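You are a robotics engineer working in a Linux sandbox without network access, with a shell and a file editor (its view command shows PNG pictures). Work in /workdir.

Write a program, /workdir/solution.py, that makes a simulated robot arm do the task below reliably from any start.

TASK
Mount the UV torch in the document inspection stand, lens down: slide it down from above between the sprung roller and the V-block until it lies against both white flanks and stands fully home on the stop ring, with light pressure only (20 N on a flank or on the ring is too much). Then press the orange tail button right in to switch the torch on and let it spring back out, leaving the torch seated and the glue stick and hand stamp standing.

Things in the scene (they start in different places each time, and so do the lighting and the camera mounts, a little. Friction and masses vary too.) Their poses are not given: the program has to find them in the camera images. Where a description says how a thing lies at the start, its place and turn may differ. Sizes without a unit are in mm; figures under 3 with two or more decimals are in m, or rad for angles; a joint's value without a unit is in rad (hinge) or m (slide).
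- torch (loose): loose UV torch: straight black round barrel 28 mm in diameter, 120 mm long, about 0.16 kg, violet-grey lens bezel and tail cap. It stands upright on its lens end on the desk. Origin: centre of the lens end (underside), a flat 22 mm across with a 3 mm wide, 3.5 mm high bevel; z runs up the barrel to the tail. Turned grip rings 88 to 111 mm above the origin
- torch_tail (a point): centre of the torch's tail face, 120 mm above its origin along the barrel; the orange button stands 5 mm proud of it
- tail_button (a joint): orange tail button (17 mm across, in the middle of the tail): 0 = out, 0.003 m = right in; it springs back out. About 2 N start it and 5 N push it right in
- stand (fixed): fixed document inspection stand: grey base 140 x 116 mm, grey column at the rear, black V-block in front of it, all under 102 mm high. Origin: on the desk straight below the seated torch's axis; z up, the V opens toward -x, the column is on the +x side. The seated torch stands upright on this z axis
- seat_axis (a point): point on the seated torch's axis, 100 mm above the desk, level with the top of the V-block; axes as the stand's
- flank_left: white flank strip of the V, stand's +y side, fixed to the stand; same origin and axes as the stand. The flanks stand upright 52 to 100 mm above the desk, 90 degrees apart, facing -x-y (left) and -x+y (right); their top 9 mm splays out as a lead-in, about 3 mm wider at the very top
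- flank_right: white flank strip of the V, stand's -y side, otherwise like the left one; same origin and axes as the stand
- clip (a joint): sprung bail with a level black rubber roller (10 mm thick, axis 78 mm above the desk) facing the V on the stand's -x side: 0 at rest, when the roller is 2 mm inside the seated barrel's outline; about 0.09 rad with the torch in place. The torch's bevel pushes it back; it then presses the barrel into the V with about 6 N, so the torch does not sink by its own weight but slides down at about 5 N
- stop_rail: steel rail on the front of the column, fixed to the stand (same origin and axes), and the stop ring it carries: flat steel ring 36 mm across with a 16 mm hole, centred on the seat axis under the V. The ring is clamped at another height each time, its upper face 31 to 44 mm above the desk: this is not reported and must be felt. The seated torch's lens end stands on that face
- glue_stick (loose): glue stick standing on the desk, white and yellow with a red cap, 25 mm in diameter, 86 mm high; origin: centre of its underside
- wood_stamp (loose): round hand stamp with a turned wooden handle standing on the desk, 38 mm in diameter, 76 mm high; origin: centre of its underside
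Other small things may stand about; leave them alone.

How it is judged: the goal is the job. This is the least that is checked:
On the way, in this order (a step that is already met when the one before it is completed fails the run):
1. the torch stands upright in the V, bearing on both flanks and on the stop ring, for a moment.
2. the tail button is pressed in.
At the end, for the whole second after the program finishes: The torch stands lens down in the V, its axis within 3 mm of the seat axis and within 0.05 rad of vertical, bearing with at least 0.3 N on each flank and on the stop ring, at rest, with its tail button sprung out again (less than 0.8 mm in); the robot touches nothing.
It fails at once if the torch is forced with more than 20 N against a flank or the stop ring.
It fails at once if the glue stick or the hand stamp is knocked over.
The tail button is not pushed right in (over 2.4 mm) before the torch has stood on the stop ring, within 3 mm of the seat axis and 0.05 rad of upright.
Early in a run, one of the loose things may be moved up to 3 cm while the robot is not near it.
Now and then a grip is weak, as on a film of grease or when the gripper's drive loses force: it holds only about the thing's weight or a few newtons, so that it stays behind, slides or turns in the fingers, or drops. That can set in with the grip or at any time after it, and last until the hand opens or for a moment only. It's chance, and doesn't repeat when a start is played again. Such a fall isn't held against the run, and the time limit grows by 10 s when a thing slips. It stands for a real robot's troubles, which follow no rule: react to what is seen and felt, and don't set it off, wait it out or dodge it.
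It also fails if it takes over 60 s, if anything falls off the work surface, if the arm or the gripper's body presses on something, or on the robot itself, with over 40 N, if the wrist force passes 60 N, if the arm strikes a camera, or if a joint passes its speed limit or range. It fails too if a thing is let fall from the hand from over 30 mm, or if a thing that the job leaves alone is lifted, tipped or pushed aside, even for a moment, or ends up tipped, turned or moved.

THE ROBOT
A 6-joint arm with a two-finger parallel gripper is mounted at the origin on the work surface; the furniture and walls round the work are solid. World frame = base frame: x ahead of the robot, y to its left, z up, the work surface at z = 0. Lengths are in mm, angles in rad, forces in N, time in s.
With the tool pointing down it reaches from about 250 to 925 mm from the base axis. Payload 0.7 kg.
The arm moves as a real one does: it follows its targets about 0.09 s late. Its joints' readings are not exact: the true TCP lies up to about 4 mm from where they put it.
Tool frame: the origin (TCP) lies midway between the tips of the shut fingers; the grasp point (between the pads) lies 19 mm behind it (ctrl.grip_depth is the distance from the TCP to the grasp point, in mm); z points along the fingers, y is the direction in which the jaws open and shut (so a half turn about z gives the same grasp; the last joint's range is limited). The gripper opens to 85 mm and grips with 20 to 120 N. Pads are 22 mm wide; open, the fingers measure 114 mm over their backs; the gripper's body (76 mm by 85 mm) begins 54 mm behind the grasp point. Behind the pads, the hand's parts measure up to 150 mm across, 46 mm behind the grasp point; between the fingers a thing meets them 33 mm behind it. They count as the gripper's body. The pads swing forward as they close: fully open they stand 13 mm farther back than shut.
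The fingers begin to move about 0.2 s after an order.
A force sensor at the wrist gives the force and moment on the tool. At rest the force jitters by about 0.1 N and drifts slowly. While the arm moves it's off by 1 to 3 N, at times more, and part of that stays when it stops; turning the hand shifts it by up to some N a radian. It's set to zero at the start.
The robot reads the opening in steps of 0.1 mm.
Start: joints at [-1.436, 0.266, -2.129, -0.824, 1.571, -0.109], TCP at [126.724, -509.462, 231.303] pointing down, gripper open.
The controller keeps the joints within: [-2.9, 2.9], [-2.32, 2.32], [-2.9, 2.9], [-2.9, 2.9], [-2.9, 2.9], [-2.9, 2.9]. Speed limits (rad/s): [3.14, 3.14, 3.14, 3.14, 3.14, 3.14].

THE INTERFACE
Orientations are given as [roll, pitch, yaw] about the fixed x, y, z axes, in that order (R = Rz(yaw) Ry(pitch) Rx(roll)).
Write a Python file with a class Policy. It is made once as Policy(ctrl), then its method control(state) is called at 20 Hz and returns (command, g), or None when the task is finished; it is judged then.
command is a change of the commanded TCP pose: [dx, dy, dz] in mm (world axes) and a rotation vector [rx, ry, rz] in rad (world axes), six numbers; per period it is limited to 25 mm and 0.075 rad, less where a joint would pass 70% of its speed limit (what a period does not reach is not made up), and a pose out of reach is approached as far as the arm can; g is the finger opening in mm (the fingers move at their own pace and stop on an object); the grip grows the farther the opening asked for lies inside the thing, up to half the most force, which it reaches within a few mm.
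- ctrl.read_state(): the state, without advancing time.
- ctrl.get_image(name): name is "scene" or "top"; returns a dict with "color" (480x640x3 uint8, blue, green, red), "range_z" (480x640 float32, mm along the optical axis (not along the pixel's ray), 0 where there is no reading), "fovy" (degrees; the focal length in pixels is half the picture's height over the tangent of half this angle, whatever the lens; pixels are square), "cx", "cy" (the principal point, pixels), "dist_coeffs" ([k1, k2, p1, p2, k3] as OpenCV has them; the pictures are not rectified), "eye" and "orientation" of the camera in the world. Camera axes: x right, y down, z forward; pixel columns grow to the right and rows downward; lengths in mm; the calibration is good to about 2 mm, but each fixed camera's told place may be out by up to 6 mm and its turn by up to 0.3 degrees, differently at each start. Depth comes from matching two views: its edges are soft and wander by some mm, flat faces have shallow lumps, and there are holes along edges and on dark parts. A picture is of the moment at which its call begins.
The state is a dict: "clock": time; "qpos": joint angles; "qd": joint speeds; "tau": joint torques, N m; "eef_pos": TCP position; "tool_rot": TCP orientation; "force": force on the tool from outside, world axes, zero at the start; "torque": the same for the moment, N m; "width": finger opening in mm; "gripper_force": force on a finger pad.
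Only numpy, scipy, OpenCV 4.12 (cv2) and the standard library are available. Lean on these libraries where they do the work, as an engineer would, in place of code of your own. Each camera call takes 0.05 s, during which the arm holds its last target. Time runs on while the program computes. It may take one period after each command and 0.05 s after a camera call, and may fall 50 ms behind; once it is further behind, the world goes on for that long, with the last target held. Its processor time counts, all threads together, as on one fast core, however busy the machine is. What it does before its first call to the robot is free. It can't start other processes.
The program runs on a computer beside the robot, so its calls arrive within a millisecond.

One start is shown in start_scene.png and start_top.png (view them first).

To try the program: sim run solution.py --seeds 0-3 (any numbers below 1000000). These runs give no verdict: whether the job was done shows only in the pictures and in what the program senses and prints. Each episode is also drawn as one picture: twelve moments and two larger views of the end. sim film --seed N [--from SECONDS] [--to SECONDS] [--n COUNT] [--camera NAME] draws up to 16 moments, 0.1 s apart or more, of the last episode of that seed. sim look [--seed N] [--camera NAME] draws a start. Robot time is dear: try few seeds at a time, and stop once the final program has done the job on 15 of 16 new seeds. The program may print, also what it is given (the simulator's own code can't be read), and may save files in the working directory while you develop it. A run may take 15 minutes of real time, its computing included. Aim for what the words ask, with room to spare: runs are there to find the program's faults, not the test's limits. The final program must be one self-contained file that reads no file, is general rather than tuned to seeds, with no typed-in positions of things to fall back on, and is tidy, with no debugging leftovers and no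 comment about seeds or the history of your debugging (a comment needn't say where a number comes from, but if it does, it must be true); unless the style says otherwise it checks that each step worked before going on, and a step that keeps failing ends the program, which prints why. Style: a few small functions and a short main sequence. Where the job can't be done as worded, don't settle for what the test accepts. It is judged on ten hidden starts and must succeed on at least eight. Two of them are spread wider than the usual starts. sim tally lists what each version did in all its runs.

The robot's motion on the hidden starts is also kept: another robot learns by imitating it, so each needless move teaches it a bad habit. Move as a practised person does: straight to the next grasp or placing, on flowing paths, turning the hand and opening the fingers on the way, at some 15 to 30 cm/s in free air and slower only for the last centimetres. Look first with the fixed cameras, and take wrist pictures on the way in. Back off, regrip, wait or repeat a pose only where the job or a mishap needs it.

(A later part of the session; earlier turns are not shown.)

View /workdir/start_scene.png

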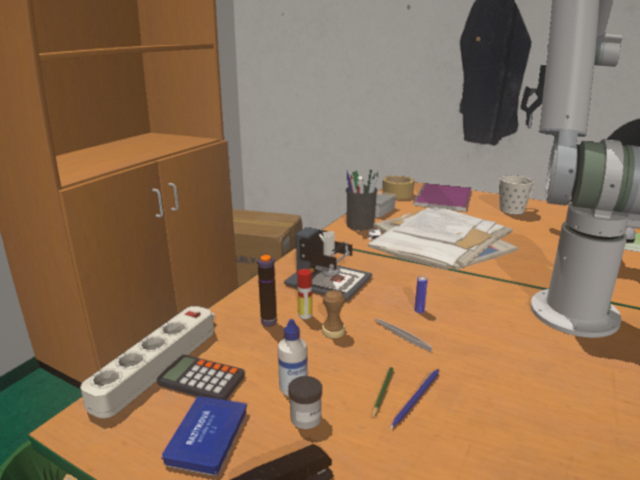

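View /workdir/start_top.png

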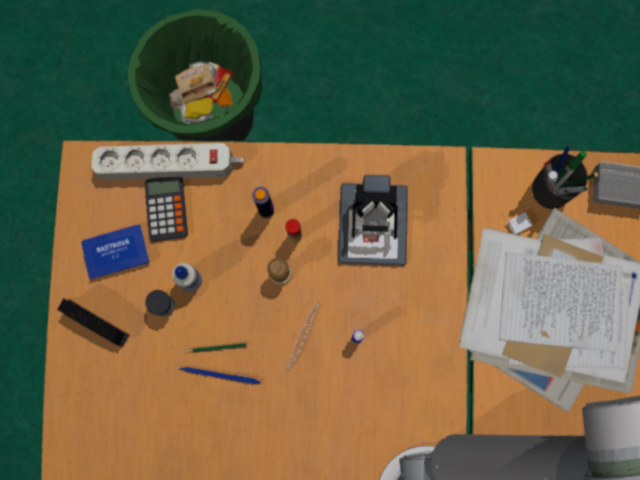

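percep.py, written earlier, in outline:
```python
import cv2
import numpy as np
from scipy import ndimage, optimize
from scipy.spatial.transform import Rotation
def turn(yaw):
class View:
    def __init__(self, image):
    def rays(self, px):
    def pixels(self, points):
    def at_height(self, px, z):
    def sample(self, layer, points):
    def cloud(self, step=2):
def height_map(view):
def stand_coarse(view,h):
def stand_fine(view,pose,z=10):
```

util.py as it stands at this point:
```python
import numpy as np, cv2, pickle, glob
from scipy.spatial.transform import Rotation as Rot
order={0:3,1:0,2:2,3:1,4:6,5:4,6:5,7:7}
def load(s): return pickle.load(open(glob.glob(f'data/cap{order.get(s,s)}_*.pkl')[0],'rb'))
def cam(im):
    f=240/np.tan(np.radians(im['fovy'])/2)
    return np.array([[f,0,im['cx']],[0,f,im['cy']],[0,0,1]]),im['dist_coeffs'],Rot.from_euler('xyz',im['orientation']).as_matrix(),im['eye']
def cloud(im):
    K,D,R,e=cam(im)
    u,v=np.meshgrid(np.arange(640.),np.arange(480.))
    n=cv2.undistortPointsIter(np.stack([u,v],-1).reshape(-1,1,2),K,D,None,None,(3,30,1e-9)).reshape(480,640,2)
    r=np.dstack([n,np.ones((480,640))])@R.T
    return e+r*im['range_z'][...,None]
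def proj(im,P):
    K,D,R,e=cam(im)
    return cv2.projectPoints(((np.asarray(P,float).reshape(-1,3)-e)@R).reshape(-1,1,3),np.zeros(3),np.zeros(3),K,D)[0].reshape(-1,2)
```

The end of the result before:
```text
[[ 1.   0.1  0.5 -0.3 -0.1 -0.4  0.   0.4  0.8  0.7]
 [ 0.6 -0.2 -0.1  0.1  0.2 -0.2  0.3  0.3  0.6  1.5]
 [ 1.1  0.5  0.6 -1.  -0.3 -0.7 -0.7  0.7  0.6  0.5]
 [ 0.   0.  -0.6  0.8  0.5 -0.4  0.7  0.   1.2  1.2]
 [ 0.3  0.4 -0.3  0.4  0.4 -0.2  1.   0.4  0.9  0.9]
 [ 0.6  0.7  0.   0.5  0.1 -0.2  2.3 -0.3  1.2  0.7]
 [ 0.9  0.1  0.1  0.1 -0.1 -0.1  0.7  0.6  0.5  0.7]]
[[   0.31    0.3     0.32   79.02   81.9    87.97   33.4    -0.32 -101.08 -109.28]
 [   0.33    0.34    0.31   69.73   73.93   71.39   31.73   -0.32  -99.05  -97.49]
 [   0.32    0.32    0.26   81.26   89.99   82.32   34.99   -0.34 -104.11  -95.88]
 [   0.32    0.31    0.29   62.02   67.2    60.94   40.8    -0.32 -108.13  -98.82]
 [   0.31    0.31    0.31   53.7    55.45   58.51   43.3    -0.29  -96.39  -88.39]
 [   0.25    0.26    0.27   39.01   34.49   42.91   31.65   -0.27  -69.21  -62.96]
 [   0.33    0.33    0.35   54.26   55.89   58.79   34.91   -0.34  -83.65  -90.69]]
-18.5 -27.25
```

```bash
cd /workdir; cat > exp1.py <<'E'
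import sys; sys.path.insert(0,'/workdir')
import pickle, os
from percep import *
from scipy import interpolate
DT=.05
EDG=[((-63.5,-50),(-63.5,50),5,0),((-55,57),(68,57),10,0),((68,-57),(-55,-57),10,0),((66.2,18),(66.2,-18),100,0),
 ((-54.5,38),(-54.5,-38),10,1),((-35,42),(-52,42),10,1),((-52,-42),(-35,-42),10,1),((38.4,18),(38.4,-18),100,1),
 ((21.6,9.1),(10.6,20.1),100,1),((10.6,-20.1),(21.6,-9.1),100,1)]
def stand_fit(view,pose):
    layers=(view.warmth/.3,np.log(view.color.mean(2)+10)/.6)
    def score(ps):
        tot=0
        c,s=np.cos(ps[:,2:]),np.sin(ps[:,2:])
        for e in EDG:
            x,y=edge_pts(e,[1.2,-1.2]).reshape(-1,2).T
            v=view.sample(layers[e[3]],np.dstack([ps[:,:1]+c*x-s*y,ps[:,1:2]+s*x+c*y,0*c*x+e[2]]))
            tot=tot+np.clip(v[:,:12]-v[:,12:],-1,1).mean(1)
        return tot/len(EDG)
    pose=np.array(pose)
    for step,n in ((2,5),(.7,2),(.25,2)):
        g=np.arange(-n,n+1)*step
        ps=pose+np.stack(np.meshgrid(g,g,g/65),-1).reshape(-1,3); sc=score(ps); pose=ps[sc.argmax()]
    return pose,sc.max()
def button(view):
    w=view.warmth
    ang=np.arange(12)*np.pi/6; k=np.zeros((17,17),'u1'); k[np.round(8+7.3*np.sin(ang)).astype(int),np.round(8+7.3*np.cos(ang)).astype(int)]=1
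    sc=cv2.blur(w,(5,5))-cv2.dilate(w,k)
    _,m,_,(u,v)=cv2.minMaxLoc(sc)
    p=np.clip(w[v-7:v+8,u-7:u+8]-.6*w[v,u],0,.2)*(np.hypot(*np.mgrid[-7:8,-7:8])<7); cy,cx=ndimage.center_of_mass(p)
    return view.at_height([u-7+cx,v-7+cy],124),m
class Policy:
    def __init__(s,c): s.c=c; s.gen=None; s.log=[]; s.pics=[]; s.tag=''
    def control(s,st):
        s.st=st
        if s.gen is None:
            s.pos=st['eef_pos'].copy(); s.rot=Rotation.from_euler('xyz',st['tool_rot']); s.g=85; s.gen=s.main()
        r=next(s.gen,None)
        s.log.append((s.tag,st,s.pos.copy(),s.g))
        if r is None: pickle.dump((s.log,s.pics,s.info),open('data/e1_%d.pkl'%s.info['torch'][0],'wb'))
        return r
    def snap(s,n):
        st=s.c.read_state(); im=s.c.get_image(n); s.pics.append((s.tag,n,st,im)); return im
    def step(s,p,rot=None):
        rot=s.rot if rot is None else rot
        d=np.r_[p-s.pos,(rot*s.rot.inv()).as_rotvec()]; s.pos=np.array(p,float); s.rot=rot; return d,s.g
    def glide(s,pts,yaw=None,v=280):
        pts=np.array([s.pos,*pts],float); n=len(pts); k=min(3,n-1)
        P=interpolate.BSpline(np.r_[[0]*k,np.linspace(0,1,n-k+1),[1]*k],pts,k)(np.linspace(0,1,200))
        L=np.r_[0,np.cumsum(np.linalg.norm(np.diff(P,axis=0),axis=1))]; r0=s.rot
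        rv=np.zeros(3) if yaw is None else (Rotation.from_euler('xyz',[np.pi,0,yaw])*r0.inv()).as_rotvec()
        d=0;sp=0
        while d<L[-1]:
            sp=min(sp+40,v,np.sqrt(2*500*(L[-1]-d))*.9+3); d=min(d+sp*DT,L[-1]); f=d/L[-1]
            yield s.step([np.interp(d,L,P[:,i]) for i in range(3)],Rotation.from_rotvec(rv*f*f*(3-2*f))*r0)
    def wait(s,n):
        for _ in range(n): yield s.step(s.pos)
    def main(s):
        v=View(s.snap('top')); s.snap('scene'); c=stand_coarse(v,height_map(v)); yaw=c[3]
        st,q=stand_fit(v,[*(c[1:3]+turn(yaw)@[-6,0]),yaw]); t,m=button(v); print(st,q,t,m); s.info=dict(torch=t,stand=st)
        s.tag='go'; s.g=70; gy=0.6 if t[0]>400 else -0.9
        yield from s.glide([(380,-330,240),(t[0],t[1]-150,240),(t[0],t[1],230),(t[0],t[1],150)],gy)
        s.snap('scene'); yield from s.wait(4); s.snap('scene'); s.snap('top')
        s.tag='down'; yield from s.glide([(t[0],t[1],88)],v=150); yield from s.wait(2);s.snap('scene')
        s.tag='close'; s.g=20; yield from s.wait(24); s.snap('scene')
        z0=s.pos[2]; R=turn(st[2]); a=st[:2]+R@[-6,0]
        s.tag='carry'; yield from s.glide([(t[0],t[1],z0+90),(t[0],t[1],z0+140),(*a,z0+140),(*a,z0+108)],st[2])
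        s.tag='hover'; yield from s.wait(10); s.snap('scene'); s.snap('top')
        f0=s.st['force'].copy(); F=lambda: s.st['force']-f0
        s.tag='enter'
        while s.pos[2]>z0+87 and np.linalg.norm(F())<10: yield s.step(s.pos+np.r_[.02*F()[:2],-.8])
        s.tag='side'
        for _ in range(80):
            yield s.step(s.pos+np.r_[.02*F()[:2]+R@[.25,0],0])
            if F()[:2]@R[:,0]<-3: break
        s.tag='slide'
        for _ in range(300):
            yield s.step(s.pos+np.r_[.02*(F()[:2]+R@[2,0]),-.8 if s.pos[2]>z0+48 else -.2])
            if F()[2]>11: break
        s.tag='hold'; yield from s.wait(8); s.snap('scene')
        s.tag='open'; s.g=45; yield from s.wait(10); top=s.pos[2]-z0+125; p=s.pos.copy()
        s.tag='up'; yield from s.glide([(*p[:2],top+12)],v=150); s.g=0; yield from s.wait(14); s.snap('scene'); f0=s.st['force'].copy()
        s.tag='press'
        for _ in range(120):
            yield s.step(s.pos+[0,0,-.25])
            if F()[2]>8: break
        yield from s.wait(6); s.tag='leave'; yield from s.glide([(*p[:2],top+40)],v=150); yield from s.wait(4); s.snap('scene')
E
python3 -c "
from util import *; from exp1 import *; import time
for s in range(8):
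    v=View(load(s)['top'][0]);c=stand_coarse(v,height_map(v)); t=time.time(); print(stand_fit(v,[*(c[1:3]+turn(c[3])@[-6,0]),c[3]]),button(v),time.time()-t)
"
sim run exp1.py --seeds 1-2
```

```text
(array([ 4.95841153e+02,  9.32918891e+01, -1.85302156e-01]), np.float32(0.8379568)) (array([443.62154396, 235.12535709, 124.        ]), 0.9065167307853699) 0.018773794174194336
(array([4.77391153e+02, 1.68508111e+02, 1.32994464e-01]), np.float32(0.8576273)) (array([383.38956554, 327.78990956, 124.        ]), 0.8709765076637268) 0.016208171844482422
(array([ 4.47661844e+02, -3.94787914e+00, -2.87527389e-01]), np.float32(0.8417635)) (array([519.60982437, 293.99575693, 124.        ]), 0.8628793954849243) 0.0165252685546875
(array([ 4.34791153e+02, -1.63418891e+01,  6.60713867e-02]), np.float32(0.7315228)) (array([563.90685769,  77.80244226, 124.        ]), 0.9822399616241455) 0.01642918586730957
(array([4.67641153e+02, 1.60081109e+01, 7.53021560e-02]), np.float32(0.80037594)) (array([487.90213134, 236.96683448, 124.        ]), 0.8762266635894775) 0.016590118408203125
(array([4.40791153e+02, 8.79081109e+01, 1.81456002e-01]), np.float32(0.7690613)) (array([503.09379725, 261.18380469, 124.        ]), 0.7881731986999512) 0.016700267791748047
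(array([4.85841153e+02, 7.47081109e+01, 2.59148310e-01]), np.float32(0.64080673)) (array([367.42657011, 338.82145626, 124.        ]), 0.6454357504844666) 0.01630568504333496
(array([ 4.67061844e+02,  5.58021209e+01, -3.94450466e-01]), np.float32(0.83594286)) (array([499.66506204, 293.43453769, 124.        ]), 0.8819031715393066) 0.01621389389038086
seed 1: ran (35.64 s, 0.09 s of it while the program computed)
  peaks (forces smoothed over 0.04 s; joint_speed as a share of its limit): {'wrist_N': 13.73, 'joint_speed': 0.61}
  printed:
    [4.77391153e+02 1.68508111e+02 1.32994464e-01] 0.8576273 [383.38956554 327.78990956 124.        ] 0.8709765076637268
seed 2: ran (20.44 s, 0.09 s of it while the program computed)
  peaks (forces smoothed over 0.04 s; joint_speed as a share of its limit): {'wrist_N': 18.45, 'joint_speed': 0.23}
  printed:
    [ 4.47661844e+02 -3.94787914e+00 -2.87527389e-01] 0.8417635 [519.60982437 293.99575693 124.        ] 0.8628793954849243
seed 1 drawn, picture: /workdir/pics/film_10_1.png
seed 2 drawn, picture: /workdir/pics/film_10_2.png
2 run
```

View /workdir/pics/film_10_1.png

View /workdir/pics/film_10_2.png

```bash
cd /workdir; cat > pl.py <<'E'
import pickle,sys,numpy as np
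np.set_printoptions(suppress=True,linewidth=170,precision=2,floatmode='fixed')
log,pics,info=pickle.load(open(sys.argv[1],'rb')); n=int(sys.argv[2]); last=None
for i,(tag,st,p,g) in enumerate(log):
    if i%n==0 or tag!=last or (len(sys.argv)>3 and tag in sys.argv[3].split(',')): print(f"{st['clock']:.2f} {tag:6}",st['eef_pos'],p-st['eef_pos'],st['force'],st['torque'],g,round(st['width'],1),round(st['gripper_force'],1))
    last=tag
E
python3 pl.py data/e1_519.pkl 4 close,hold,press
```

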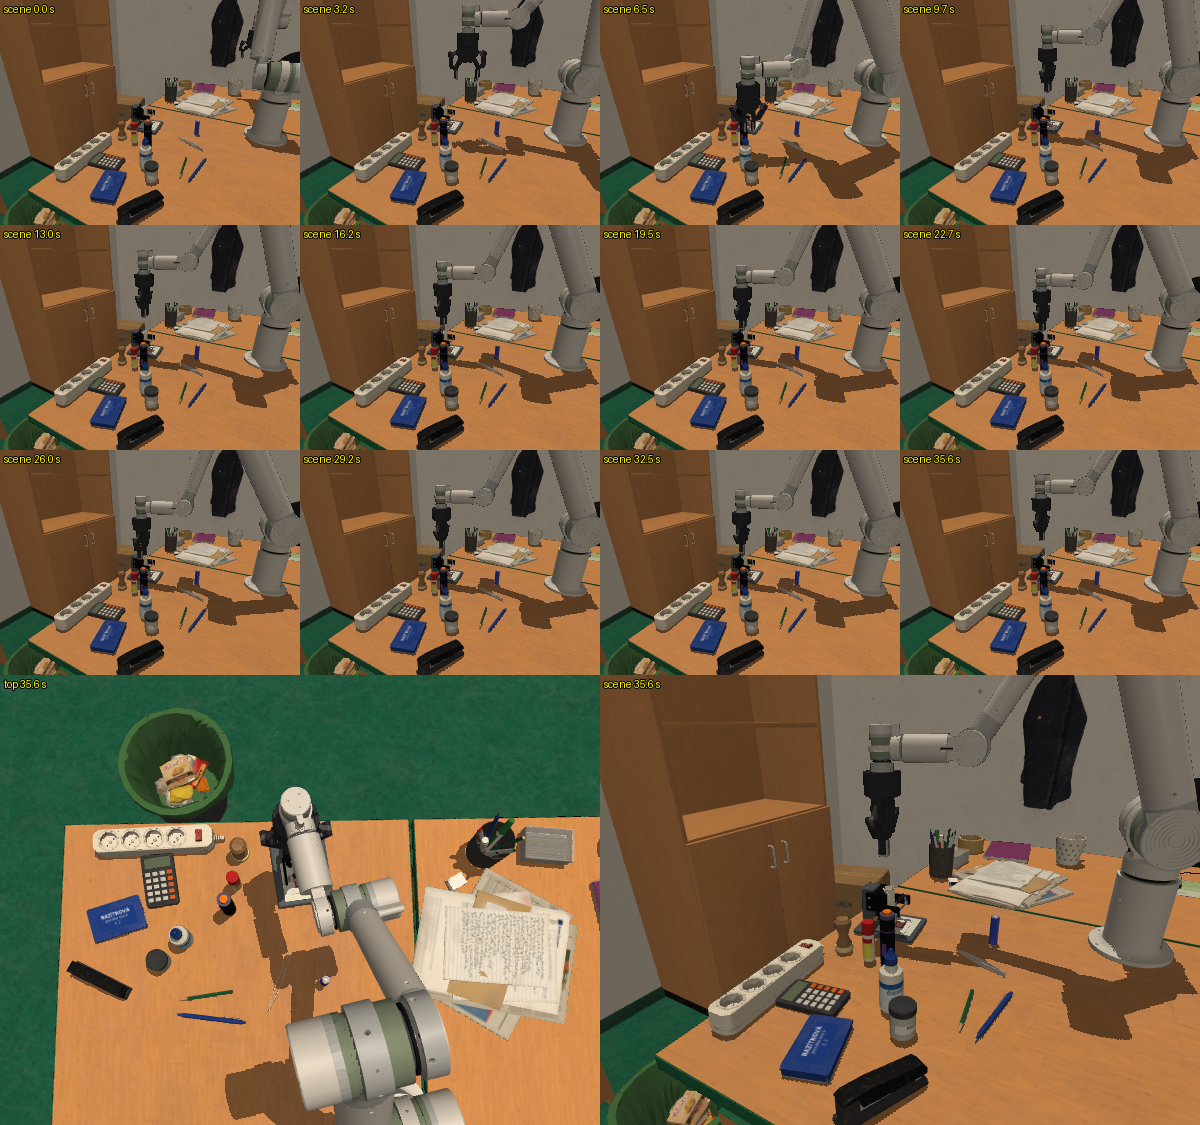

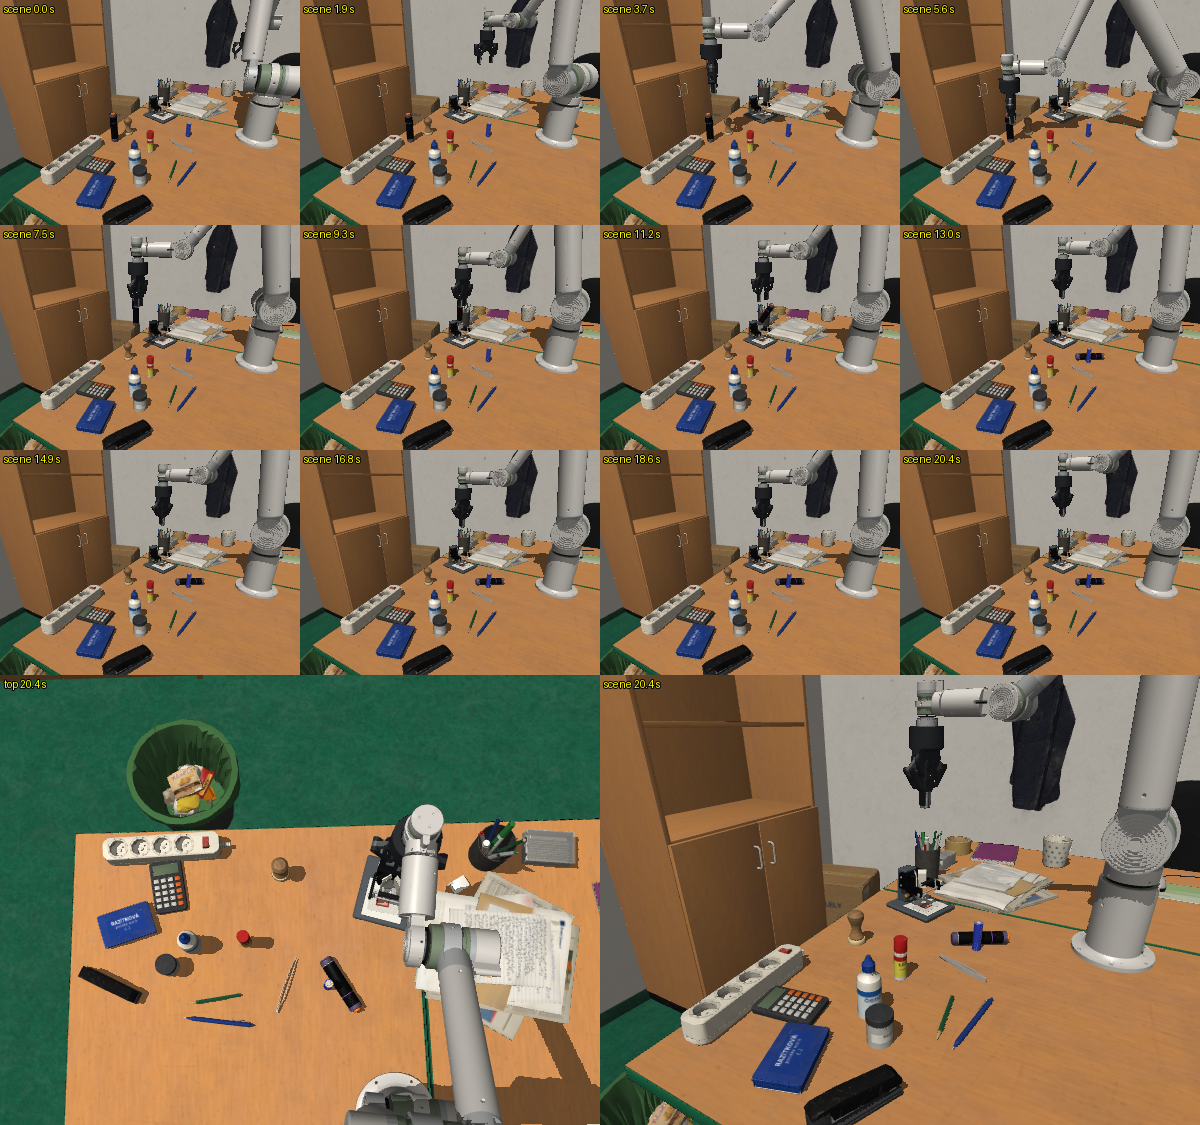

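```text
0.00 go     [ 126.68 -509.16  230.79] [1.63 1.16 0.06] [0.00 0.00 0.00] [-0.00  0.00  0.00] 70 85.4 0.0
0.39 go     [ 131.76 -506.80  231.08] [19.12 15.35  0.58] [-0.86 -0.79 -0.42] [-0.05  0.06  0.00] 70 85.4 0.0
0.59 go     [ 162.92 -483.11  232.17] [30.00 25.51  0.96] [-0.26 -0.31  0.39] [-0.02  0.03  0.00] 70 70.0 0.0
0.79 go     [ 206.14 -447.34  234.03] [28.09 27.51  0.48] [-0.11 -0.61  0.83] [ 0.00 -0.01 -0.01] 70 70.0 0.0
0.99 go     [ 246.87 -408.66  235.45] [26.07 29.26  0.28] [0.30 0.48 0.70] [ 0.00 -0.01 -0.00] 70 70.0 0.0
1.19 go     [ 284.82 -367.40  236.66] [24.00 30.97  0.10] [-0.85 -0.96  0.58] [0.00 0.01 0.00] 70 70.0 0.0
1.39 go     [ 319.87 -323.65  237.69] [21.81 32.54 -0.08] [ 0.35 -0.73 -1.14] [ 0.01 -0.00  0.01] 70 70.0 0.0
1.59 go     [ 351.85 -277.61  238.52] [19.54 33.95 -0.27] [0.33 1.63 0.00] [-0.00 -0.01 -0.00] 70 70.0 0.0
1.79 go     [ 380.73 -229.56  239.22] [17.15 35.23 -0.54] [-0.10  0.27 -0.55] [-0.01 -0.01 -0.00] 70 70.0 0.0
1.99 go     [ 406.17 -179.55  239.59] [15.00 36.14 -0.70] [-1.00  1.01 -0.71] [-0.00 -0.01  0.00] 70 70.0 0.0
2.19 go     [ 426.18 -127.06  239.97] [15.22 35.86 -1.08] [-0.20  1.64 -0.05] [-0.00  0.01 -0.01] 70 70.0 0.0
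2.39 go     [445.81 -74.85 240.96] [12.95 36.88 -2.33] [-1.01  1.06 -0.01] [ 0.01  0.00 -0.00] 70 70.0 0.0
2.59 go     [462.28 -21.53 240.68] [11.29 37.56 -2.54] [-0.03  1.17  0.31] [-0.00 -0.01 -0.01] 70 70.0 0.0
2.79 go     [476.43  32.47 240.21] [ 9.95 38.07 -2.84] [-0.29  0.87 -1.88] [ 0.00 -0.00 -0.01] 70 70.0 0.0
2.99 go     [488.79  86.93 239.46] [ 8.92 38.43 -3.41] [0.13 0.38 0.32] [-0.01 -0.01 -0.00] 70 70.0 0.0
3.19 go     [499.74 141.70 237.89] [ 7.69 38.70 -5.15] [-0.75  0.75  0.09] [-0.00 -0.01 -0.01] 70 70.0 0.0
3.39 go     [509.03 196.64 233.57] [  5.99  38.36 -10.18] [-0.72  0.75  0.94] [ 0.00 -0.01 -0.01] 70 70.0 0.0
3.59 go     [514.98 249.78 219.87] [  4.03  29.14 -21.70] [-0.39  1.24  0.73] [ 0.03 -0.00 -0.01] 70 70.0 0.0
3.79 go     [517.65 284.67 190.32] [  1.94   8.08 -23.74] [-1.18  1.90 -0.14] [ 0.04 -0.00 -0.01] 70 70.0 0.0
3.99 go     [520.75 293.84 164.14] [ -1.14   0.16 -14.14] [-0.21  1.72 -0.39] [0.01 0.00 0.00] 70 70.0 0.0
4.24 go     [520.14 293.78 151.96] [-0.53  0.22 -1.96] [-0.74  1.02  0.06] [-0.01 -0.01  0.01] 70 70.0 0.0
4.29 down   [520.22 293.82 152.02] [-0.61  0.18 -4.02] [-0.58  1.23  0.05] [-0.01 -0.01 -0.01] 70 70.0 0.0
4.54 down   [520.39 293.89 148.40] [ -0.78   0.10 -17.90] [-1.02  0.88  1.09] [-0.01 -0.02  0.00] 70 70.0 0.0
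4.74 down   [519.92 293.68 122.02] [ -0.31   0.31 -20.53] [-0.34  0.82  0.45] [-0.01 -0.00 -0.01] 70 70.0 0.0
4.94 down   [519.23 293.38  94.90] [ 0.37  0.62 -6.90] [-0.58  0.94 -0.58] [-0.01  0.00  0.00] 70 70.0 0.0
5.09 close  [519.20 293.36  87.69] [0.41 0.63 0.31] [-0.59  1.05 -0.47] [ 0.00 -0.01  0.01] 20 70.0 0.0
5.19 close  [519.51 293.50  87.91] [0.10 0.49 0.09] [-0.51  1.03  0.07] [ 0.01 -0.01 -0.01] 20 70.0 0.0
5.24 close  [519.51 293.50  87.92] [0.10 0.49 0.08] [-0.66  1.09 -0.08] [ 0.01 -0.02  0.00] 20 70.0 0.0
5.29 close  [519.51 293.50  87.92] [0.10 0.50 0.08] [-0.68  1.10  0.22] [ 0.01 -0.03  0.01] 20 70.0 0.0
5.34 close  [519.51 293.50  87.92] [0.10 0.49 0.08] [-0.74  1.02  0.17] [ 0.00 -0.01  0.00] 20 70.0 0.0
5.39 close  [519.51 293.50  87.91] [0.10 0.49 0.09] [-0.62  0.97 -0.04] [-0.00 -0.02 -0.00] 20 64.2 0.0
5.44 close  [519.51 293.50  87.92] [0.10 0.49 0.08] [-0.67  1.18  0.20] [-0.00 -0.00 -0.00] 20 57.0 0.0
5.49 close  [519.51 293.50  87.92] [0.10 0.49 0.08] [-0.51  1.20  0.07] [ 0.01 -0.02 -0.01] 20 49.6 0.0
5.54 close  [519.51 293.50  87.91] [0.10 0.49 0.09] [-0.82  1.06  0.02] [-0.01 -0.01 -0.00] 20 41.9 0.0
5.59 close  [519.51 293.50  87.91] [0.10 0.49 0.09] [-0.66  1.07 -0.06] [-0.00 -0.01  0.00] 20 34.3 0.0
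5.64 close  [519.50 293.53  87.92] [0.11 0.46 0.08] [-1.59  3.15  0.67] [ 0.18  0.10 -0.00] 20 26.8 0.3
5.69 close  [519.75 293.73  88.17] [-0.14  0.27 -0.17] [-0.30  1.17  2.29] [-0.06  0.01 -0.00] 20 24.1 55.9
5.74 close  [519.71 293.76  88.17] [-0.10  0.23 -0.17] [-0.93  0.49  2.83] [-0.20  0.01 -0.01] 20 24.1 55.9
5.79 close  [519.71 293.77  88.17] [-0.10  0.23 -0.17] [-0.88  0.39  2.65] [-0.19 -0.01 -0.01] 20 24.1 55.9
5.84 close  [519.71 293.76  88.17] [-0.10  0.23 -0.17] [-0.76  0.41  2.85] [-0.19  0.00 -0.02] 20 24.1 55.9
5.89 close  [519.71 293.76  88.17] [-0.10  0.23 -0.17] [-0.95  0.36  3.00] [-0.19 -0.00 -0.01] 20 24.1 55.9
5.94 close  [519.71 293.77  88.17] [-0.10  0.23 -0.17] [-0.97  0.56  2.88] [-0.18  0.00 -0.01] 20 24.1 55.9
5.99 close  [519.71 293.76  88.17] [-0.10  0.23 -0.17] [-0.90  0.33  2.97] [-0.18  0.00 -0.00] 20 24.1 55.9
6.04 close  [519.71 293.76  88.17] [-0.10  0.23 -0.17] [-0.60  0.39  2.74] [-0.18  0.00 -0.00] 20 24.1 55.9
6.09 close  [519.71 293.76  88.17] [-0.10  0.23 -0.17] [-0.96  0.50  2.79] [-0.18 -0.01 -0.02] 20 24.1 55.9
6.14 close  [519.71 293.76  88.17] [-0.10  0.23 -0.17] [-0.99  0.34  2.82] [-0.18  0.00 -0.01] 20 24.1 55.9
6.19 close  [519.71 293.77  88.17] [-0.10  0.23 -0.17] [-1.00  0.40  2.98] [-0.18  0.00 -0.03] 20 24.1 55.9
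6.24 close  [519.71 293.77  88.17] [-0.10  0.23 -0.17] [-0.96  0.34  2.81] [-0.17  0.01 -0.01] 20 24.1 55.9
6.29 close  [519.71 293.76  88.17] [-0.10  0.23 -0.17] [-1.07  0.45  2.99] [-0.18  0.01 -0.02] 20 24.1 55.9
6.34 carry  [519.71 293.76  88.17] [-0.10  0.23  1.83] [-0.91  0.29  2.85] [-0.18  0.01 -0.02] 20 24.1 55.9
6.44 carry  [519.70 293.76  88.17] [-0.09  0.24  5.83] [-0.69  0.53  2.99] [-0.17 -0.02 -0.01] 20 24.1 55.9
6.64 carry  [515.94 292.11  98.97] [ 3.56  1.47 31.03] [-1.49  0.61 -3.35] [-0.01  0.02 -0.01] 20 24.1 56.1
6.84 carry  [514.98 291.69 143.89] [ 1.71 -8.81 40.41] [ 0.83  1.43 -1.33] [ 0.01 -0.03  0.01] 20 24.1 56.1
7.04 carry  [511.56 275.26 196.95] [ -6.76 -37.76  15.01] [0.30 3.34 0.11] [ 0.11 -0.05  0.00] 20 24.1 56.2
7.24 carry  [499.26 225.17 216.63] [ -8.52 -41.22   3.44] [ 0.18  0.56 -0.41] [ 0.01  0.02 -0.00] 20 24.1 56.1
7.44 carry  [484.50 170.71 221.59] [ -7.94 -40.84   1.51] [-0.25  0.14 -1.12] [-0.02  0.01 -0.01] 20 24.1 56.2
7.64 carry  [470.81 116.54 223.49] [ -8.45 -40.81  -1.37] [ 0.33  0.56 -0.89] [0.00 0.01 0.01] 20 24.1 56.2
7.84 carry  [457.39  63.39 221.20] [ -7.09 -33.65  -4.96] [-1.44 -1.21 -2.28] [-0.02  0.03  0.00] 20 24.1 56.2
8.04 carry  [447.11  22.74 214.27] [ -3.95 -20.23  -9.14] [-0.39  0.95 -1.44] [-0.04  0.03 -0.02] 20 24.1 56.2
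8.24 hover  [442.62   1.60 203.97] [-0.71 -3.85 -7.97] [-0.23  0.38 -1.65] [-0.07  0.03 -0.00] 20 24.1 56.2
8.44 hover  [441.76  -1.39 196.63] [ 0.14 -0.85 -0.63] [ 0.32  0.45 -1.52] [0.00 0.01 0.00] 20 24.1 56.2
8.64 hover  [442.02  -2.01 196.82] [-0.11 -0.24 -0.82] [ 0.18  0.35 -1.50] [ 0.01  0.01 -0.00] 20 24.1 56.2
8.74 enter  [442.05  -2.23 196.85] [-0.14 -0.02 -1.65] [ 0.18  0.76 -1.68] [ 0.00  0.01 -0.01] 20 24.1 56.2
8.94 enter  [442.24  -2.45 196.50] [-0.34  0.20 -2.90] [ 0.12  0.72 -1.33] [0.01 0.01 0.00] 20 24.1 56.2
9.14 enter  [441.89  -2.53 192.94] [-0.01  0.27 -2.54] [ 0.24  0.47 -1.58] [ 0.01  0.02 -0.01] 20 24.1 56.2
9.34 enter  [441.91  -2.56 189.77] [-0.03  0.30 -2.57] [ 0.11  0.88 -1.23] [0.02 0.02 0.01] 20 24.1 56.2
9.49 side   [443.17  -2.75 188.64] [-1.11  0.42 -3.04] [-1.74  0.60  8.18] [ 0.01  0.30 -0.00] 20 24.1 57.0
9.54 side   [443.78  -2.84 188.53] [-1.54  0.43 -2.93] [-2.20  0.45 10.81] [ 0.02  0.38 -0.01] 20 24.1 57.2
9.74 side   [444.43  -2.93 188.42] [-1.46  0.22 -2.82] [-2.81  0.59 14.59] [-0.01  0.50 -0.00] 20 24.1 57.5
9.79 slide  [444.46  -2.94 188.41] [-1.51  0.22 -3.61] [-3.04  0.62 15.59] [-0.01  0.52 -0.01] 20 24.1 57.6
9.84 hold   [444.52  -2.95 188.39] [-1.57  0.22 -3.59] [-3.38  0.41 16.24] [-0.02  0.56 -0.01] 20 24.1 57.6
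9.89 hold   [444.84  -3.03 188.37] [-1.89  0.31 -3.57] [-3.88  0.64 17.89] [ 0.01  0.69 -0.00] 20 24.1 57.8
9.94 hold   [445.16  -3.06 188.31] [-2.22  0.34 -3.51] [-3.06  0.56 18.07] [0.07 0.47 0.00] 20 24.1 58.0
9.99 hold   [445.29  -3.08 188.30] [-2.34  0.36 -3.50] [-3.24  1.06 18.46] [ 0.09  0.52 -0.01] 20 24.1 57.9
10.04 hold   [445.31  -3.08 188.30] [-2.36  0.36 -3.50] [-3.29  1.12 18.26] [0.11 0.50 0.01] 20 24.1 57.9
10.09 hold   [445.31  -3.08 188.30] [-2.36  0.36 -3.50] [-3.14  0.87 18.23] [ 0.09  0.50 -0.01] 20 24.1 57.9
10.14 hold   [445.31  -3.08 188.30] [-2.36  0.36 -3.50] [-3.17  1.07 18.08] [ 0.10  0.50 -0.00] 20 24.1 57.9
10.19 hold   [445.31  -3.08 188.30] [-2.36  0.36 -3.50] [-3.19  0.94 18.14] [0.12 0.50 0.01] 20 24.1 57.9
10.24 open   [445.31  -3.08 188.30] [-2.36  0.36 -3.50] [-3.13  1.02 18.22] [ 0.10  0.51 -0.01] 45 24.1 57.9
10.39 open   [445.31  -3.08 188.30] [-2.36  0.36 -3.50] [-3.14  1.14 18.18] [ 0.11  0.49 -0.00] 45 24.1 57.9
10.59 open   [444.37  -3.00 186.79] [-1.42  0.28 -1.99] [-0.11  0.68  0.20] [ 0.01  0.01 -0.00] 45 37.3 0.0
10.79 up     [443.41  -3.23 185.48] [-0.46  0.51  1.32] [-0.10  0.65  0.11] [-0.02  0.03 -0.00] 45 45.0 0.1
10.99 up     [438.47  -2.60 187.06] [ 4.47 -0.12 24.74] [-0.09  0.53 -1.37] [-0.01  0.03  0.00] 45 45.0 0.1
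11.19 up     [439.82  -2.77 215.05] [ 3.12  0.05 17.12] [-0.18  0.60  1.01] [-0.01 -0.02 -0.00] 45 45.0 0.0
11.39 up     [440.97  -2.93 230.52] [1.98 0.21 3.28] [-0.33  0.36  0.33] [-0.01 -0.01 -0.02] 0 45.0 0.0
11.59 up     [441.95  -3.07 232.33] [1.00 0.35 1.47] [ 0.08  0.79 -0.35] [ 0.01 -0.01 -0.01] 0 31.7 0.0
11.79 up     [442.62  -3.16 233.60] [0.33 0.44 0.20] [0.09 0.81 0.17] [-0.01 -0.01  0.00] 0 1.8 0.0
11.99 press  [442.85  -3.19 234.11] [ 0.09  0.47 -0.56] [-0.07  0.67  0.16] [ 0.00 -0.01 -0.00] 0 0.0 0.0
12.09 press  [442.90  -3.20 234.20] [ 0.05  0.48 -0.90] [0.18 0.64 0.11] [-0.01 -0.00 -0.00] 0 0.0 0.0
12.14 press  [442.90  -3.20 234.19] [ 0.05  0.48 -1.14] [ 0.13  0.73 -0.08] [ 0.00 -0.01 -0.01] 0 0.0 0.0
12.19 press  [442.90  -3.20 234.19] [ 0.05  0.48 -1.39] [-0.06  0.88 -0.01] [-0.01  0.00  0.00] 0 0.0 0.0
12.24 press  [442.90  -3.20 234.19] [ 0.05  0.48 -1.64] [ 0.17  0.65 -0.05] [ 0.00 -0.00  0.00] 0 0.0 0.0
12.29 press  [442.90  -3.20 234.19] [ 0.05  0.48 -1.89] [ 0.10  0.75 -0.27] [-0.00  0.00  0.01] 0 0.0 0.0
12.34 press  [443.02  -3.21 234.29] [-0.07  0.49 -2.24] [ 0.15  0.65 -0.14] [0.01 0.01 0.00] 0 0.0 0.0
12.39 press  [443.41  -3.27 234.60] [-0.46  0.55 -2.80] [-0.00  0.74  0.16] [-0.01 -0.01 -0.00] 0 0.0 0.0
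12.44 press  [443.76  -3.31 234.87] [-0.81  0.59 -3.32] [ 0.23  0.62 -0.06] [ 0.01 -0.01 -0.01] 0 0.0 0.0
12.49 press  [444.07  -3.36 235.12] [-1.12  0.64 -3.82] [ 0.13  0.33 -0.14] [-0.00  0.01  0.01] 0 0.0 0.0
12.54 press  [444.37  -3.40 235.25] [-1.42  0.68 -4.20] [-0.09  0.66  0.07] [-0.01 -0.00 -0.00] 0 0.0 0.0
12.59 press  [444.62  -3.43 235.06] [-1.68  0.71 -4.26] [-0.16  0.48 -0.12] [ 0.00  0.00 -0.00] 0 0.0 0.0
12.64 press  [444.75  -3.45 234.62] [-1.80  0.73 -4.07] [-0.20  0.48  0.45] [ 0.00 -0.01 -0.00] 0 0.0 0.0
12.69 press  [444.45  -3.41 233.81] [-1.51  0.69 -3.51] [-0.03  0.44  0.32] [-0.00 -0.00 -0.00] 0 0.0 0.0
12.74 press  [444.07  -3.36 232.95] [-1.12  0.64 -2.90] [0.14 0.84 0.18] [ 0.00 -0.01 -0.01] 0 0.0 0.0
12.79 press  [443.78  -3.32 232.23] [-0.83  0.60 -2.43] [-0.02  0.87  0.07] [ 0.00 -0.00 -0.01] 0 0.0 0.0
12.84 press  [443.58  -3.29 231.63] [-0.64  0.57 -2.08] [0.19 1.04 0.16] [ 0.01  0.00 -0.01] 0 0.0 0.0
12.89 press  [443.45  -3.27 231.14] [-0.50  0.55 -1.84] [-0.24  1.16  0.21] [0.00 0.02 0.01] 0 0.0 0.0
12.94 press  [443.34  -3.26 230.71] [-0.39  0.54 -1.66] [-0.10  0.62  0.28] [ 0.01 -0.00 -0.00] 0 0.0 0.0
12.99 press  [443.26  -3.25 230.33] [-0.31  0.53 -1.53] [0.07 0.57 0.23] [-0.00 -0.00 -0.01] 0 0.0 0.0
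13.04 press  [443.19  -3.24 229.99] [-0.24  0.51 -1.44] [0.03 0.69 0.13] [ 0.00 -0.01  0.02] 0 0.0 0.0
13.09 press  [443.15  -3.18 229.67] [-0.20  0.46 -1.37] [0.01 0.88 0.08] [ 0.00 -0.01 -0.01] 0 0.0 0.0
13.14 press  [443.11  -3.17 229.37] [-0.17  0.45 -1.32] [0.09 0.71 0.18] [-0.00  0.00  0.00] 0 0.0 0.0
13.19 press  [443.08  -3.17 229.08] [-0.14  0.45 -1.28] [ 0.01  0.47 -0.08] [-0.00 -0.00  0.00] 0 0.0 0.0
13.24 press  [443.06  -3.16 228.80] [-0.11  0.44 -1.25] [-0.21  0.72 -0.07] [ 0.00  0.01 -0.01] 0 0.0 0.0
13.29 press  [443.05  -3.16 228.53] [-0.10  0.44 -1.23] [0.03 0.94 0.28] [ 0.00 -0.01  0.00] 0 0.0 0.0
13.34 press  [443.03  -3.16 228.27] [-0.08  0.44 -1.22] [0.05 0.60 0.12] [ 0.00  0.00 -0.00] 0 0.0 0.0
13.39 press  [443.02  -3.16 228.01] [-0.07  0.44 -1.21] [0.10 0.78 0.17] [ 0.01 -0.00 -0.01] 0 0.0 0.0
13.44 press  [443.01  -3.16 227.75] [-0.07  0.44 -1.20] [-0.01  0.64  0.08] [-0.01  0.00  0.01] 0 0.0 0.0
13.49 press  [443.01  -3.16 227.50] [-0.06  0.43 -1.20] [-0.06  0.67  0.15] [-0.01 -0.01 -0.00] 0 0.0 0.0
13.54 press  [443.00  -3.16 227.24] [-0.06  0.44 -1.19] [-0.33  0.77  0.21] [-0.00 -0.01 -0.01] 0 0.0 0.0
13.59 press  [443.00  -3.16 226.99] [-0.05  0.43 -1.19] [-0.41  0.40 -0.05] [-0.00 -0.01 -0.00] 0 0.0 0.0
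13.64 press  [443.00  -3.15 226.74] [-0.05  0.43 -1.19] [0.12 0.73 0.11] [-0.01  0.01 -0.01] 0 0.0 0.0
13.69 press  [442.99  -3.15 226.48] [-0.05  0.43 -1.18] [0.06 0.67 0.12] [-0.00  0.01 -0.01] 0 0.0 0.0
13.74 press  [442.99  -3.16 226.23] [-0.04  0.43 -1.18] [-0.01  0.62 -0.12] [ 0.01  0.01 -0.01] 0 0.0 0.0
13.79 press  [442.99  -3.15 225.98] [-0.04  0.43 -1.18] [ 0.04  0.41 -0.07] [ 0.01 -0.01 -0.01] 0 0.0 0.0
13.84 press  [442.99  -3.15 225.73] [-0.04  0.43 -1.18] [0.12 0.69 0.02] [ 0.00 -0.00 -0.00] 0 0.0 0.0
13.89 press  [442.99  -3.15 225.48] [-0.04  0.43 -1.18] [0.02 0.64 0.06] [-0.00  0.00  0.01] 0 0.0 0.0
13.94 press  [442.99  -3.15 225.23] [-0.04  0.43 -1.18] [ 0.25  0.79 -0.05] [-0.00 -0.01 -0.00] 0 0.0 0.0
13.99 press  [442.99  -3.15 224.98] [-0.04  0.43 -1.18] [0.09 0.82 0.08] [-0.01  0.00 -0.00] 0 0.0 0.0
14.04 press  [442.99  -3.16 224.73] [-0.04  0.43 -1.18] [ 0.05  0.84 -0.03] [ 0.00  0.00 -0.02] 0 0.0 0.0
14.09 press  [442.99  -3.15 224.48] [-0.04  0.43 -1.18] [0.16 0.58 0.08] [-0.01  0.02  0.01] 0 0.0 0.0
14.14 press  [442.99  -3.15 224.23] [-0.04  0.43 -1.18] [0.18 0.91 0.33] [-0.01 -0.01 -0.00] 0 0.0 0.0
14.19 press  [442.99  -3.15 223.98] [-0.04  0.43 -1.18] [0.01 0.83 0.25] [ 0.00 -0.01 -0.01] 0 0.0 0.0
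14.24 press  [442.99  -3.15 223.73] [-0.04  0.43 -1.18] [0.05 0.84 0.01] [0.00 0.00 0.00] 0 0.0 0.0
14.29 press  [442.99  -3.16 223.48] [-0.04  0.43 -1.18] [ 0.10  0.70 -0.19] [-0.00 -0.00  0.00] 0 0.0 0.0
14.34 press  [442.99  -3.15 223.23] [-0.04  0.43 -1.18] [ 0.16  1.04 -0.21] [-0.00 -0.00 -0.01] 0 0.0 0.0
14.39 press  [442.99  -3.15 222.98] [-0.04  0.43 -1.18] [0.11 0.61 0.11] [ 0.00  0.01 -0.01] 0 0.0 0.0
14.44 press  [442.99  -3.15 222.73] [-0.04  0.43 -1.18] [0.17 0.75 0.28] [-0.00  0.00 -0.00] 0 0.0 0.0
14.49 press  [442.99  -3.15 222.48] [-0.04  0.43 -1.18] [0.22 0.76 0.19] [-0.01  0.00  0.00] 0 0.0 0.0
14.54 press  [442.99  -3.15 222.23] [-0.04  0.43 -1.18] [-0.29  0.76 -0.00] [-0.00 -0.00 -0.00] 0 0.0 0.0
14.59 press  [442.99  -3.15 221.98] [-0.04  0.43 -1.18] [0.03 0.97 0.17] [-0.02  0.00 -0.02] 0 0.0 0.0
14.64 press  [442.99  -3.15 221.73] [-0.04  0.43 -1.18] [-0.00  1.13  0.19] [-0.01  0.01 -0.00] 0 0.0 0.0
14.69 press  [442.99  -3.15 221.48] [-0.04  0.43 -1.18] [0.18 0.87 0.13] [-0.00 -0.00 -0.00] 0 0.0 0.0
14.74 press  [442.99  -3.15 221.23] [-0.04  0.43 -1.18] [0.06 0.90 0.28] [-0.01 -0.01  0.00] 0 0.0 0.0
14.79 press  [442.99  -3.15 220.98] [-0.04  0.43 -1.18] [-0.17  0.57  0.11] [ 0.01  0.00 -0.01] 0 0.0 0.0
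14.84 press  [442.99  -3.15 220.73] [-0.04  0.43 -1.18] [-0.05  0.69 -0.04] [-0.00  0.01 -0.01] 0 0.0 0.0
14.89 press  [442.99  -3.15 220.48] [-0.04  0.43 -1.18] [-0.10  0.99  0.03] [ 0.00  0.01 -0.02] 0 0.0 0.0
14.94 press  [442.99  -3.15 220.23] [-0.04  0.43 -1.18] [-0.07  0.66  0.04] [-0.00 -0.00 -0.01] 0 0.0 0.0
14.99 press  [442.99  -3.15 219.98] [-0.04  0.43 -1.18] [-0.15  0.71  0.14] [-0.00 -0.00  0.01] 0 0.0 0.0
15.04 press  [442.99  -3.15 219.73] [-0.04  0.43 -1.18] [-0.13  0.73  0.24] [ 0.00 -0.01 -0.01] 0 0.0 0.0
15.09 press  [442.99  -3.15 219.48] [-0.04  0.43 -1.18] [-0.44  1.00  0.15] [ 0.01  0.00 -0.01] 0 0.0 0.0
15.14 press  [442.99  -3.15 219.23] [-0.04  0.43 -1.18] [0.08 0.95 0.25] [ 0.00 -0.01 -0.01] 0 0.0 0.0
15.19 press  [442.99  -3.15 218.98] [-0.04  0.43 -1.18] [-0.18  0.88  0.02] [-0.00 -0.02 -0.01] 0 0.0 0.0
15.24 press  [442.99  -3.15 218.73] [-0.04  0.43 -1.18] [-0.26  0.86  0.19] [ 0.00 -0.01 -0.00] 0 0.0 0.0
15.29 press  [442.99  -3.15 218.48] [-0.04  0.43 -1.18] [-0.24  0.70  0.35] [ 0.01  0.00 -0.01] 0 0.0 0.0
15.34 press  [442.99  -3.15 218.23] [-0.04  0.43 -1.18] [-0.03  0.90  0.22] [ 0.00 -0.02 -0.01] 0 0.0 0.0
15.39 press  [442.99  -3.15 217.98] [-0.04  0.43 -1.18] [-0.11  0.83  0.28] [-0.01 -0.01 -0.01] 0 0.0 0.0
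15.44 press  [442.99  -3.16 217.73] [-0.04  0.43 -1.18] [0.14 0.94 0.36] [-0.00 -0.01 -0.01] 0 0.0 0.0
15.49 press  [442.99  -3.15 217.48] [-0.04  0.43 -1.18] [-0.09  0.85  0.56] [-0.01  0.01 -0.01] 0 0.0 0.0
15.54 press  [442.99  -3.15 217.23] [-0.04  0.43 -1.18] [-0.22  0.88  0.16] [-0.01  0.00  0.00] 0 0.0 0.0
15.59 press  [442.99  -3.15 216.98] [-0.04  0.43 -1.18] [-0.13  0.86  0.39] [ 0.00 -0.02 -0.00] 0 0.0 0.0
15.64 press  [442.99  -3.15 216.73] [-0.04  0.43 -1.18] [-0.12  0.83  0.43] [-0.01 -0.01 -0.00] 0 0.0 0.0
15.69 press  [442.99  -3.15 216.48] [-0.04  0.43 -1.18] [-0.01  0.96  0.29] [-0.01 -0.00 -0.02] 0 0.0 0.0
15.74 press  [442.99  -3.15 216.23] [-0.04  0.43 -1.18] [-0.00  0.91  0.31] [-0.01  0.01 -0.01] 0 0.0 0.0
15.79 press  [442.99  -3.15 215.98] [-0.04  0.43 -1.18] [-0.17  0.80  0.38] [-0.00 -0.01 -0.02] 0 0.0 0.0
15.84 press  [442.99  -3.15 215.73] [-0.04  0.43 -1.18] [-0.13  0.81  0.29] [-0.00 -0.01 -0.01] 0 0.0 0.0
15.89 press  [442.99  -3.15 215.48] [-0.04  0.43 -1.18] [-0.09  0.90  0.29] [-0.01  0.00 -0.01] 0 0.0 0.0
15.94 press  [442.99  -3.15 215.23] [-0.04  0.43 -1.18] [0.04 1.04 0.36] [-0.01 -0.01 -0.01] 0 0.0 0.0
15.99 press  [442.99  -3.15 214.98] [-0.04  0.43 -1.18] [-0.19  0.73  0.28] [-0.01  0.00  0.01] 0 0.0 0.0
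16.04 press  [442.99  -3.15 214.73] [-0.04  0.43 -1.18] [-0.24  0.76  0.32] [-0.01 -0.01 -0.01] 0 0.0 0.0
16.09 press  [442.99  -3.15 214.48] [-0.04  0.43 -1.18] [-0.18  1.03  0.36] [-0.01  0.00  0.01] 0 0.0 0.0
16.14 press  [442.99  -3.15 214.23] [-0.04  0.43 -1.18] [-0.15  0.90  0.33] [-0.00  0.01 -0.00] 0 0.0 0.0
16.19 press  [442.99  -3.15 213.98] [-0.04  0.43 -1.18] [0.04 0.91 0.30] [-0.01 -0.00 -0.01] 0 0.0 0.0
16.24 press  [442.99  -3.11 213.73] [-0.04  0.39 -1.18] [0.13 0.78 0.23] [-0.00  0.01 -0.00] 0 0.0 0.0
16.29 press  [442.99  -3.11 213.48] [-0.05  0.38 -1.18] [0.05 0.80 0.13] [-0.00 -0.00 -0.01] 0 0.0 0.0
16.34 press  [442.99  -3.10 213.23] [-0.04  0.38 -1.18] [-0.02  0.56  0.31] [0.01 0.00 0.00] 0 0.0 0.0
16.39 press  [442.99  -3.10 212.98] [-0.05  0.38 -1.18] [-0.00  0.54  0.31] [-0.02 -0.00 -0.01] 0 0.0 0.0
16.44 press  [442.99  -3.11 212.73] [-0.05  0.39 -1.18] [ 0.03  0.83 -0.06] [ 0.00  0.00 -0.00] 0 0.0 0.0
16.49 press  [442.99  -3.11 212.48] [-0.05  0.38 -1.18] [ 0.08  0.65 -0.01] [ 0.00 -0.01  0.00] 0 0.0 0.0
16.54 press  [442.99  -3.11 212.23] [-0.05  0.38 -1.18] [-0.07  0.54  0.16] [ 0.00 -0.01 -0.00] 0 0.0 0.0
16.59 press  [442.99  -3.10 211.98] [-0.05  0.38 -1.18] [0.17 0.71 0.25] [-0.01 -0.00  0.00] 0 0.0 0.0
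16.64 press  [442.99  -3.10 211.73] [-0.05  0.38 -1.18] [0.04 0.72 0.14] [ 0.00  0.01 -0.00] 0 0.0 0.0
16.69 press  [442.99  -3.11 211.48] [-0.05  0.38 -1.18] [-0.00  0.58  0.09] [ 0.01  0.00 -0.01] 0 0.0 0.0
16.74 press  [442.99  -3.11 211.23] [-0.05  0.38 -1.18] [0.08 0.61 0.28] [-0.01 -0.00 -0.01] 0 0.0 0.0
16.79 press  [442.99  -3.11 210.98] [-0.05  0.38 -1.18] [0.05 0.59 0.03] [-0.00 -0.02 -0.00] 0 0.0 0.0
16.84 press  [442.99  -3.11 210.73] [-0.05  0.38 -1.18] [-0.12  0.60  0.05] [-0.00 -0.00 -0.01] 0 0.0 0.0
16.89 press  [442.99  -3.10 210.48] [-0.05  0.38 -1.18] [-0.15  0.41  0.15] [-0.01 -0.02  0.00] 0 0.0 0.0
16.94 press  [442.99  -3.11 210.23] [-0.05  0.38 -1.18] [-0.01  0.73  0.28] [ 0.00  0.01 -0.00] 0 0.0 0.0
16.99 press  [442.99  -3.11 209.98] [-0.05  0.38 -1.18] [0.05 0.58 0.16] [ 0.00 -0.00 -0.00] 0 0.0 0.0
17.04 press  [442.99  -3.11 209.73] [-0.04  0.38 -1.18] [0.05 0.61 0.06] [-0.00 -0.00 -0.00] 0 0.0 0.0
17.09 press  [442.99  -3.10 209.48] [-0.05  0.38 -1.18] [-0.04  0.73  0.12] [ 0.00 -0.02  0.00] 0 0.0 0.0
17.14 press  [442.99  -3.11 209.23] [-0.04  0.38 -1.18] [ 0.03  0.87 -0.00] [ 0.01 -0.01  0.00] 0 0.0 0.0
17.19 press  [442.99  -3.11 208.98] [-0.05  0.38 -1.18] [-0.17  0.61  0.10] [ 0.00 -0.01 -0.00] 0 0.0 0.0
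17.24 press  [442.99  -3.11 208.73] [-0.05  0.38 -1.18] [-0.13  0.79  0.05] [-0.00 -0.01 -0.00] 0 0.0 0.0
17.29 press  [442.99  -3.11 208.48] [-0.05  0.38 -1.18] [-0.02  0.84 -0.03] [-0.01 -0.01 -0.00] 0 0.0 0.0
17.34 press  [442.99  -3.11 208.23] [-0.05  0.38 -1.18] [-0.08  0.92  0.19] [-0.01 -0.00 -0.01] 0 0.0 0.0
17.39 press  [442.99  -3.11 207.98] [-0.05  0.38 -1.18] [-0.09  0.82  0.11] [ 0.00 -0.01  0.00] 0 0.0 0.0
17.44 press  [442.99  -3.11 207.73] [-0.05  0.38 -1.18] [-0.16  0.63 -0.29] [ 0.00 -0.01 -0.01] 0 0.0 0.0
17.49 press  [442.99  -3.11 207.48] [-0.05  0.38 -1.18] [-0.01  0.62 -0.11] [0.01 0.01 0.00] 0 0.0 0.0
17.54 press  [442.99  -3.11 207.23] [-0.05  0.38 -1.18] [0.08 0.79 0.03] [-0.01  0.00 -0.02] 0 0.0 0.0
17.59 press  [442.99  -3.11 206.98] [-0.05  0.38 -1.18] [ 0.29  0.70 -0.02] [-0.00 -0.01 -0.01] 0 0.0 0.0
17.64 press  [442.99  -3.11 206.73] [-0.05  0.38 -1.18] [-0.17  0.62  0.10] [ 0.00 -0.01 -0.01] 0 0.0 0.0
17.69 press  [442.99  -3.11 206.48] [-0.05  0.38 -1.18] [-0.05  0.63  0.07] [-0.01 -0.00 -0.02] 0 0.0 0.0
17.74 press  [442.99  -3.11 206.23] [-0.04  0.38 -1.18] [0.04 0.45 0.04] [-0.01 -0.01 -0.01] 0 0.0 0.0
17.79 press  [442.99  -3.11 205.98] [-0.05  0.38 -1.18] [-0.16  0.64  0.13] [ 0.01 -0.01 -0.01] 0 0.0 0.0
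17.84 press  [442.99  -3.11 205.73] [-0.05  0.39 -1.18] [-0.05  0.90  0.22] [-0.00 -0.00 -0.00] 0 0.0 0.0
17.89 press  [442.99  -3.11 205.48] [-0.04  0.38 -1.18] [-0.09  0.86 -0.07] [-0.01 -0.00  0.01] 0 0.0 0.0
17.94 press  [442.99  -3.11 205.23] [-0.04  0.38 -1.18] [-0.06  0.68  0.12] [ 0.00 -0.01 -0.01] 0 0.0 0.0
17.99 press  [442.99  -3.11 204.98] [-0.04  0.39 -1.18] [-0.24  0.71  0.22] [-0.01 -0.01  0.00] 0 0.0 0.0
18.04 press  [442.99  -3.10 204.73] [-0.05  0.38 -0.93] [-0.22  0.46  0.13] [-0.01 -0.01 -0.01] 0 0.0 0.0
18.09 press  [442.99  -3.10 204.48] [-0.04  0.38 -0.68] [0.17 0.69 0.06] [ 0.00 -0.00 -0.00] 0 0.0 0.0
18.14 press  [442.96  -3.10 204.30] [-0.01  0.38 -0.50] [0.00 0.84 0.15] [-0.01 -0.01  0.00] 0 0.0 0.0
18.19 press  [442.95  -3.10 204.24] [-0.01  0.38 -0.44] [0.25 0.67 0.11] [-0.00 -0.01 -0.02] 0 0.0 0.0
18.24 press  [442.97  -3.10 204.25] [-0.03  0.38 -0.45] [0.19 1.00 0.28] [-0.00 -0.00  0.01] 0 0.0 0.0
18.29 press  [442.98  -3.10 204.26] [-0.03  0.38 -0.46] [-0.00  0.76  0.23] [-0.00  0.02 -0.00] 0 0.0 0.0
18.34 leave  [442.98  -3.10 204.26] [-0.03  0.38  1.54] [0.19 0.89 0.09] [-0.00  0.00 -0.02] 0 0.0 0.0
18.44 leave  [442.80  -3.08 204.15] [ 0.15  0.36 11.65] [0.99 0.86 0.99] [-0.02 -0.07  0.00] 0 0.0 0.0
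18.64 leave  [439.91  -2.68 220.00] [ 3.04 -0.04 25.35] [0.31 1.18 0.08] [-0.00 -0.03 -0.01] 0 0.0 0.0
18.84 leave  [441.00  -2.83 248.39] [ 1.95  0.11 13.41] [0.71 0.91 0.06] [-0.00 -0.01  0.00] 0 0.0 0.0
19.04 leave  [441.85  -2.95 259.59] [1.09 0.23 2.21] [-0.02  0.62  0.10] [-0.00 -0.00 -0.01] 0 0.0 0.0
```

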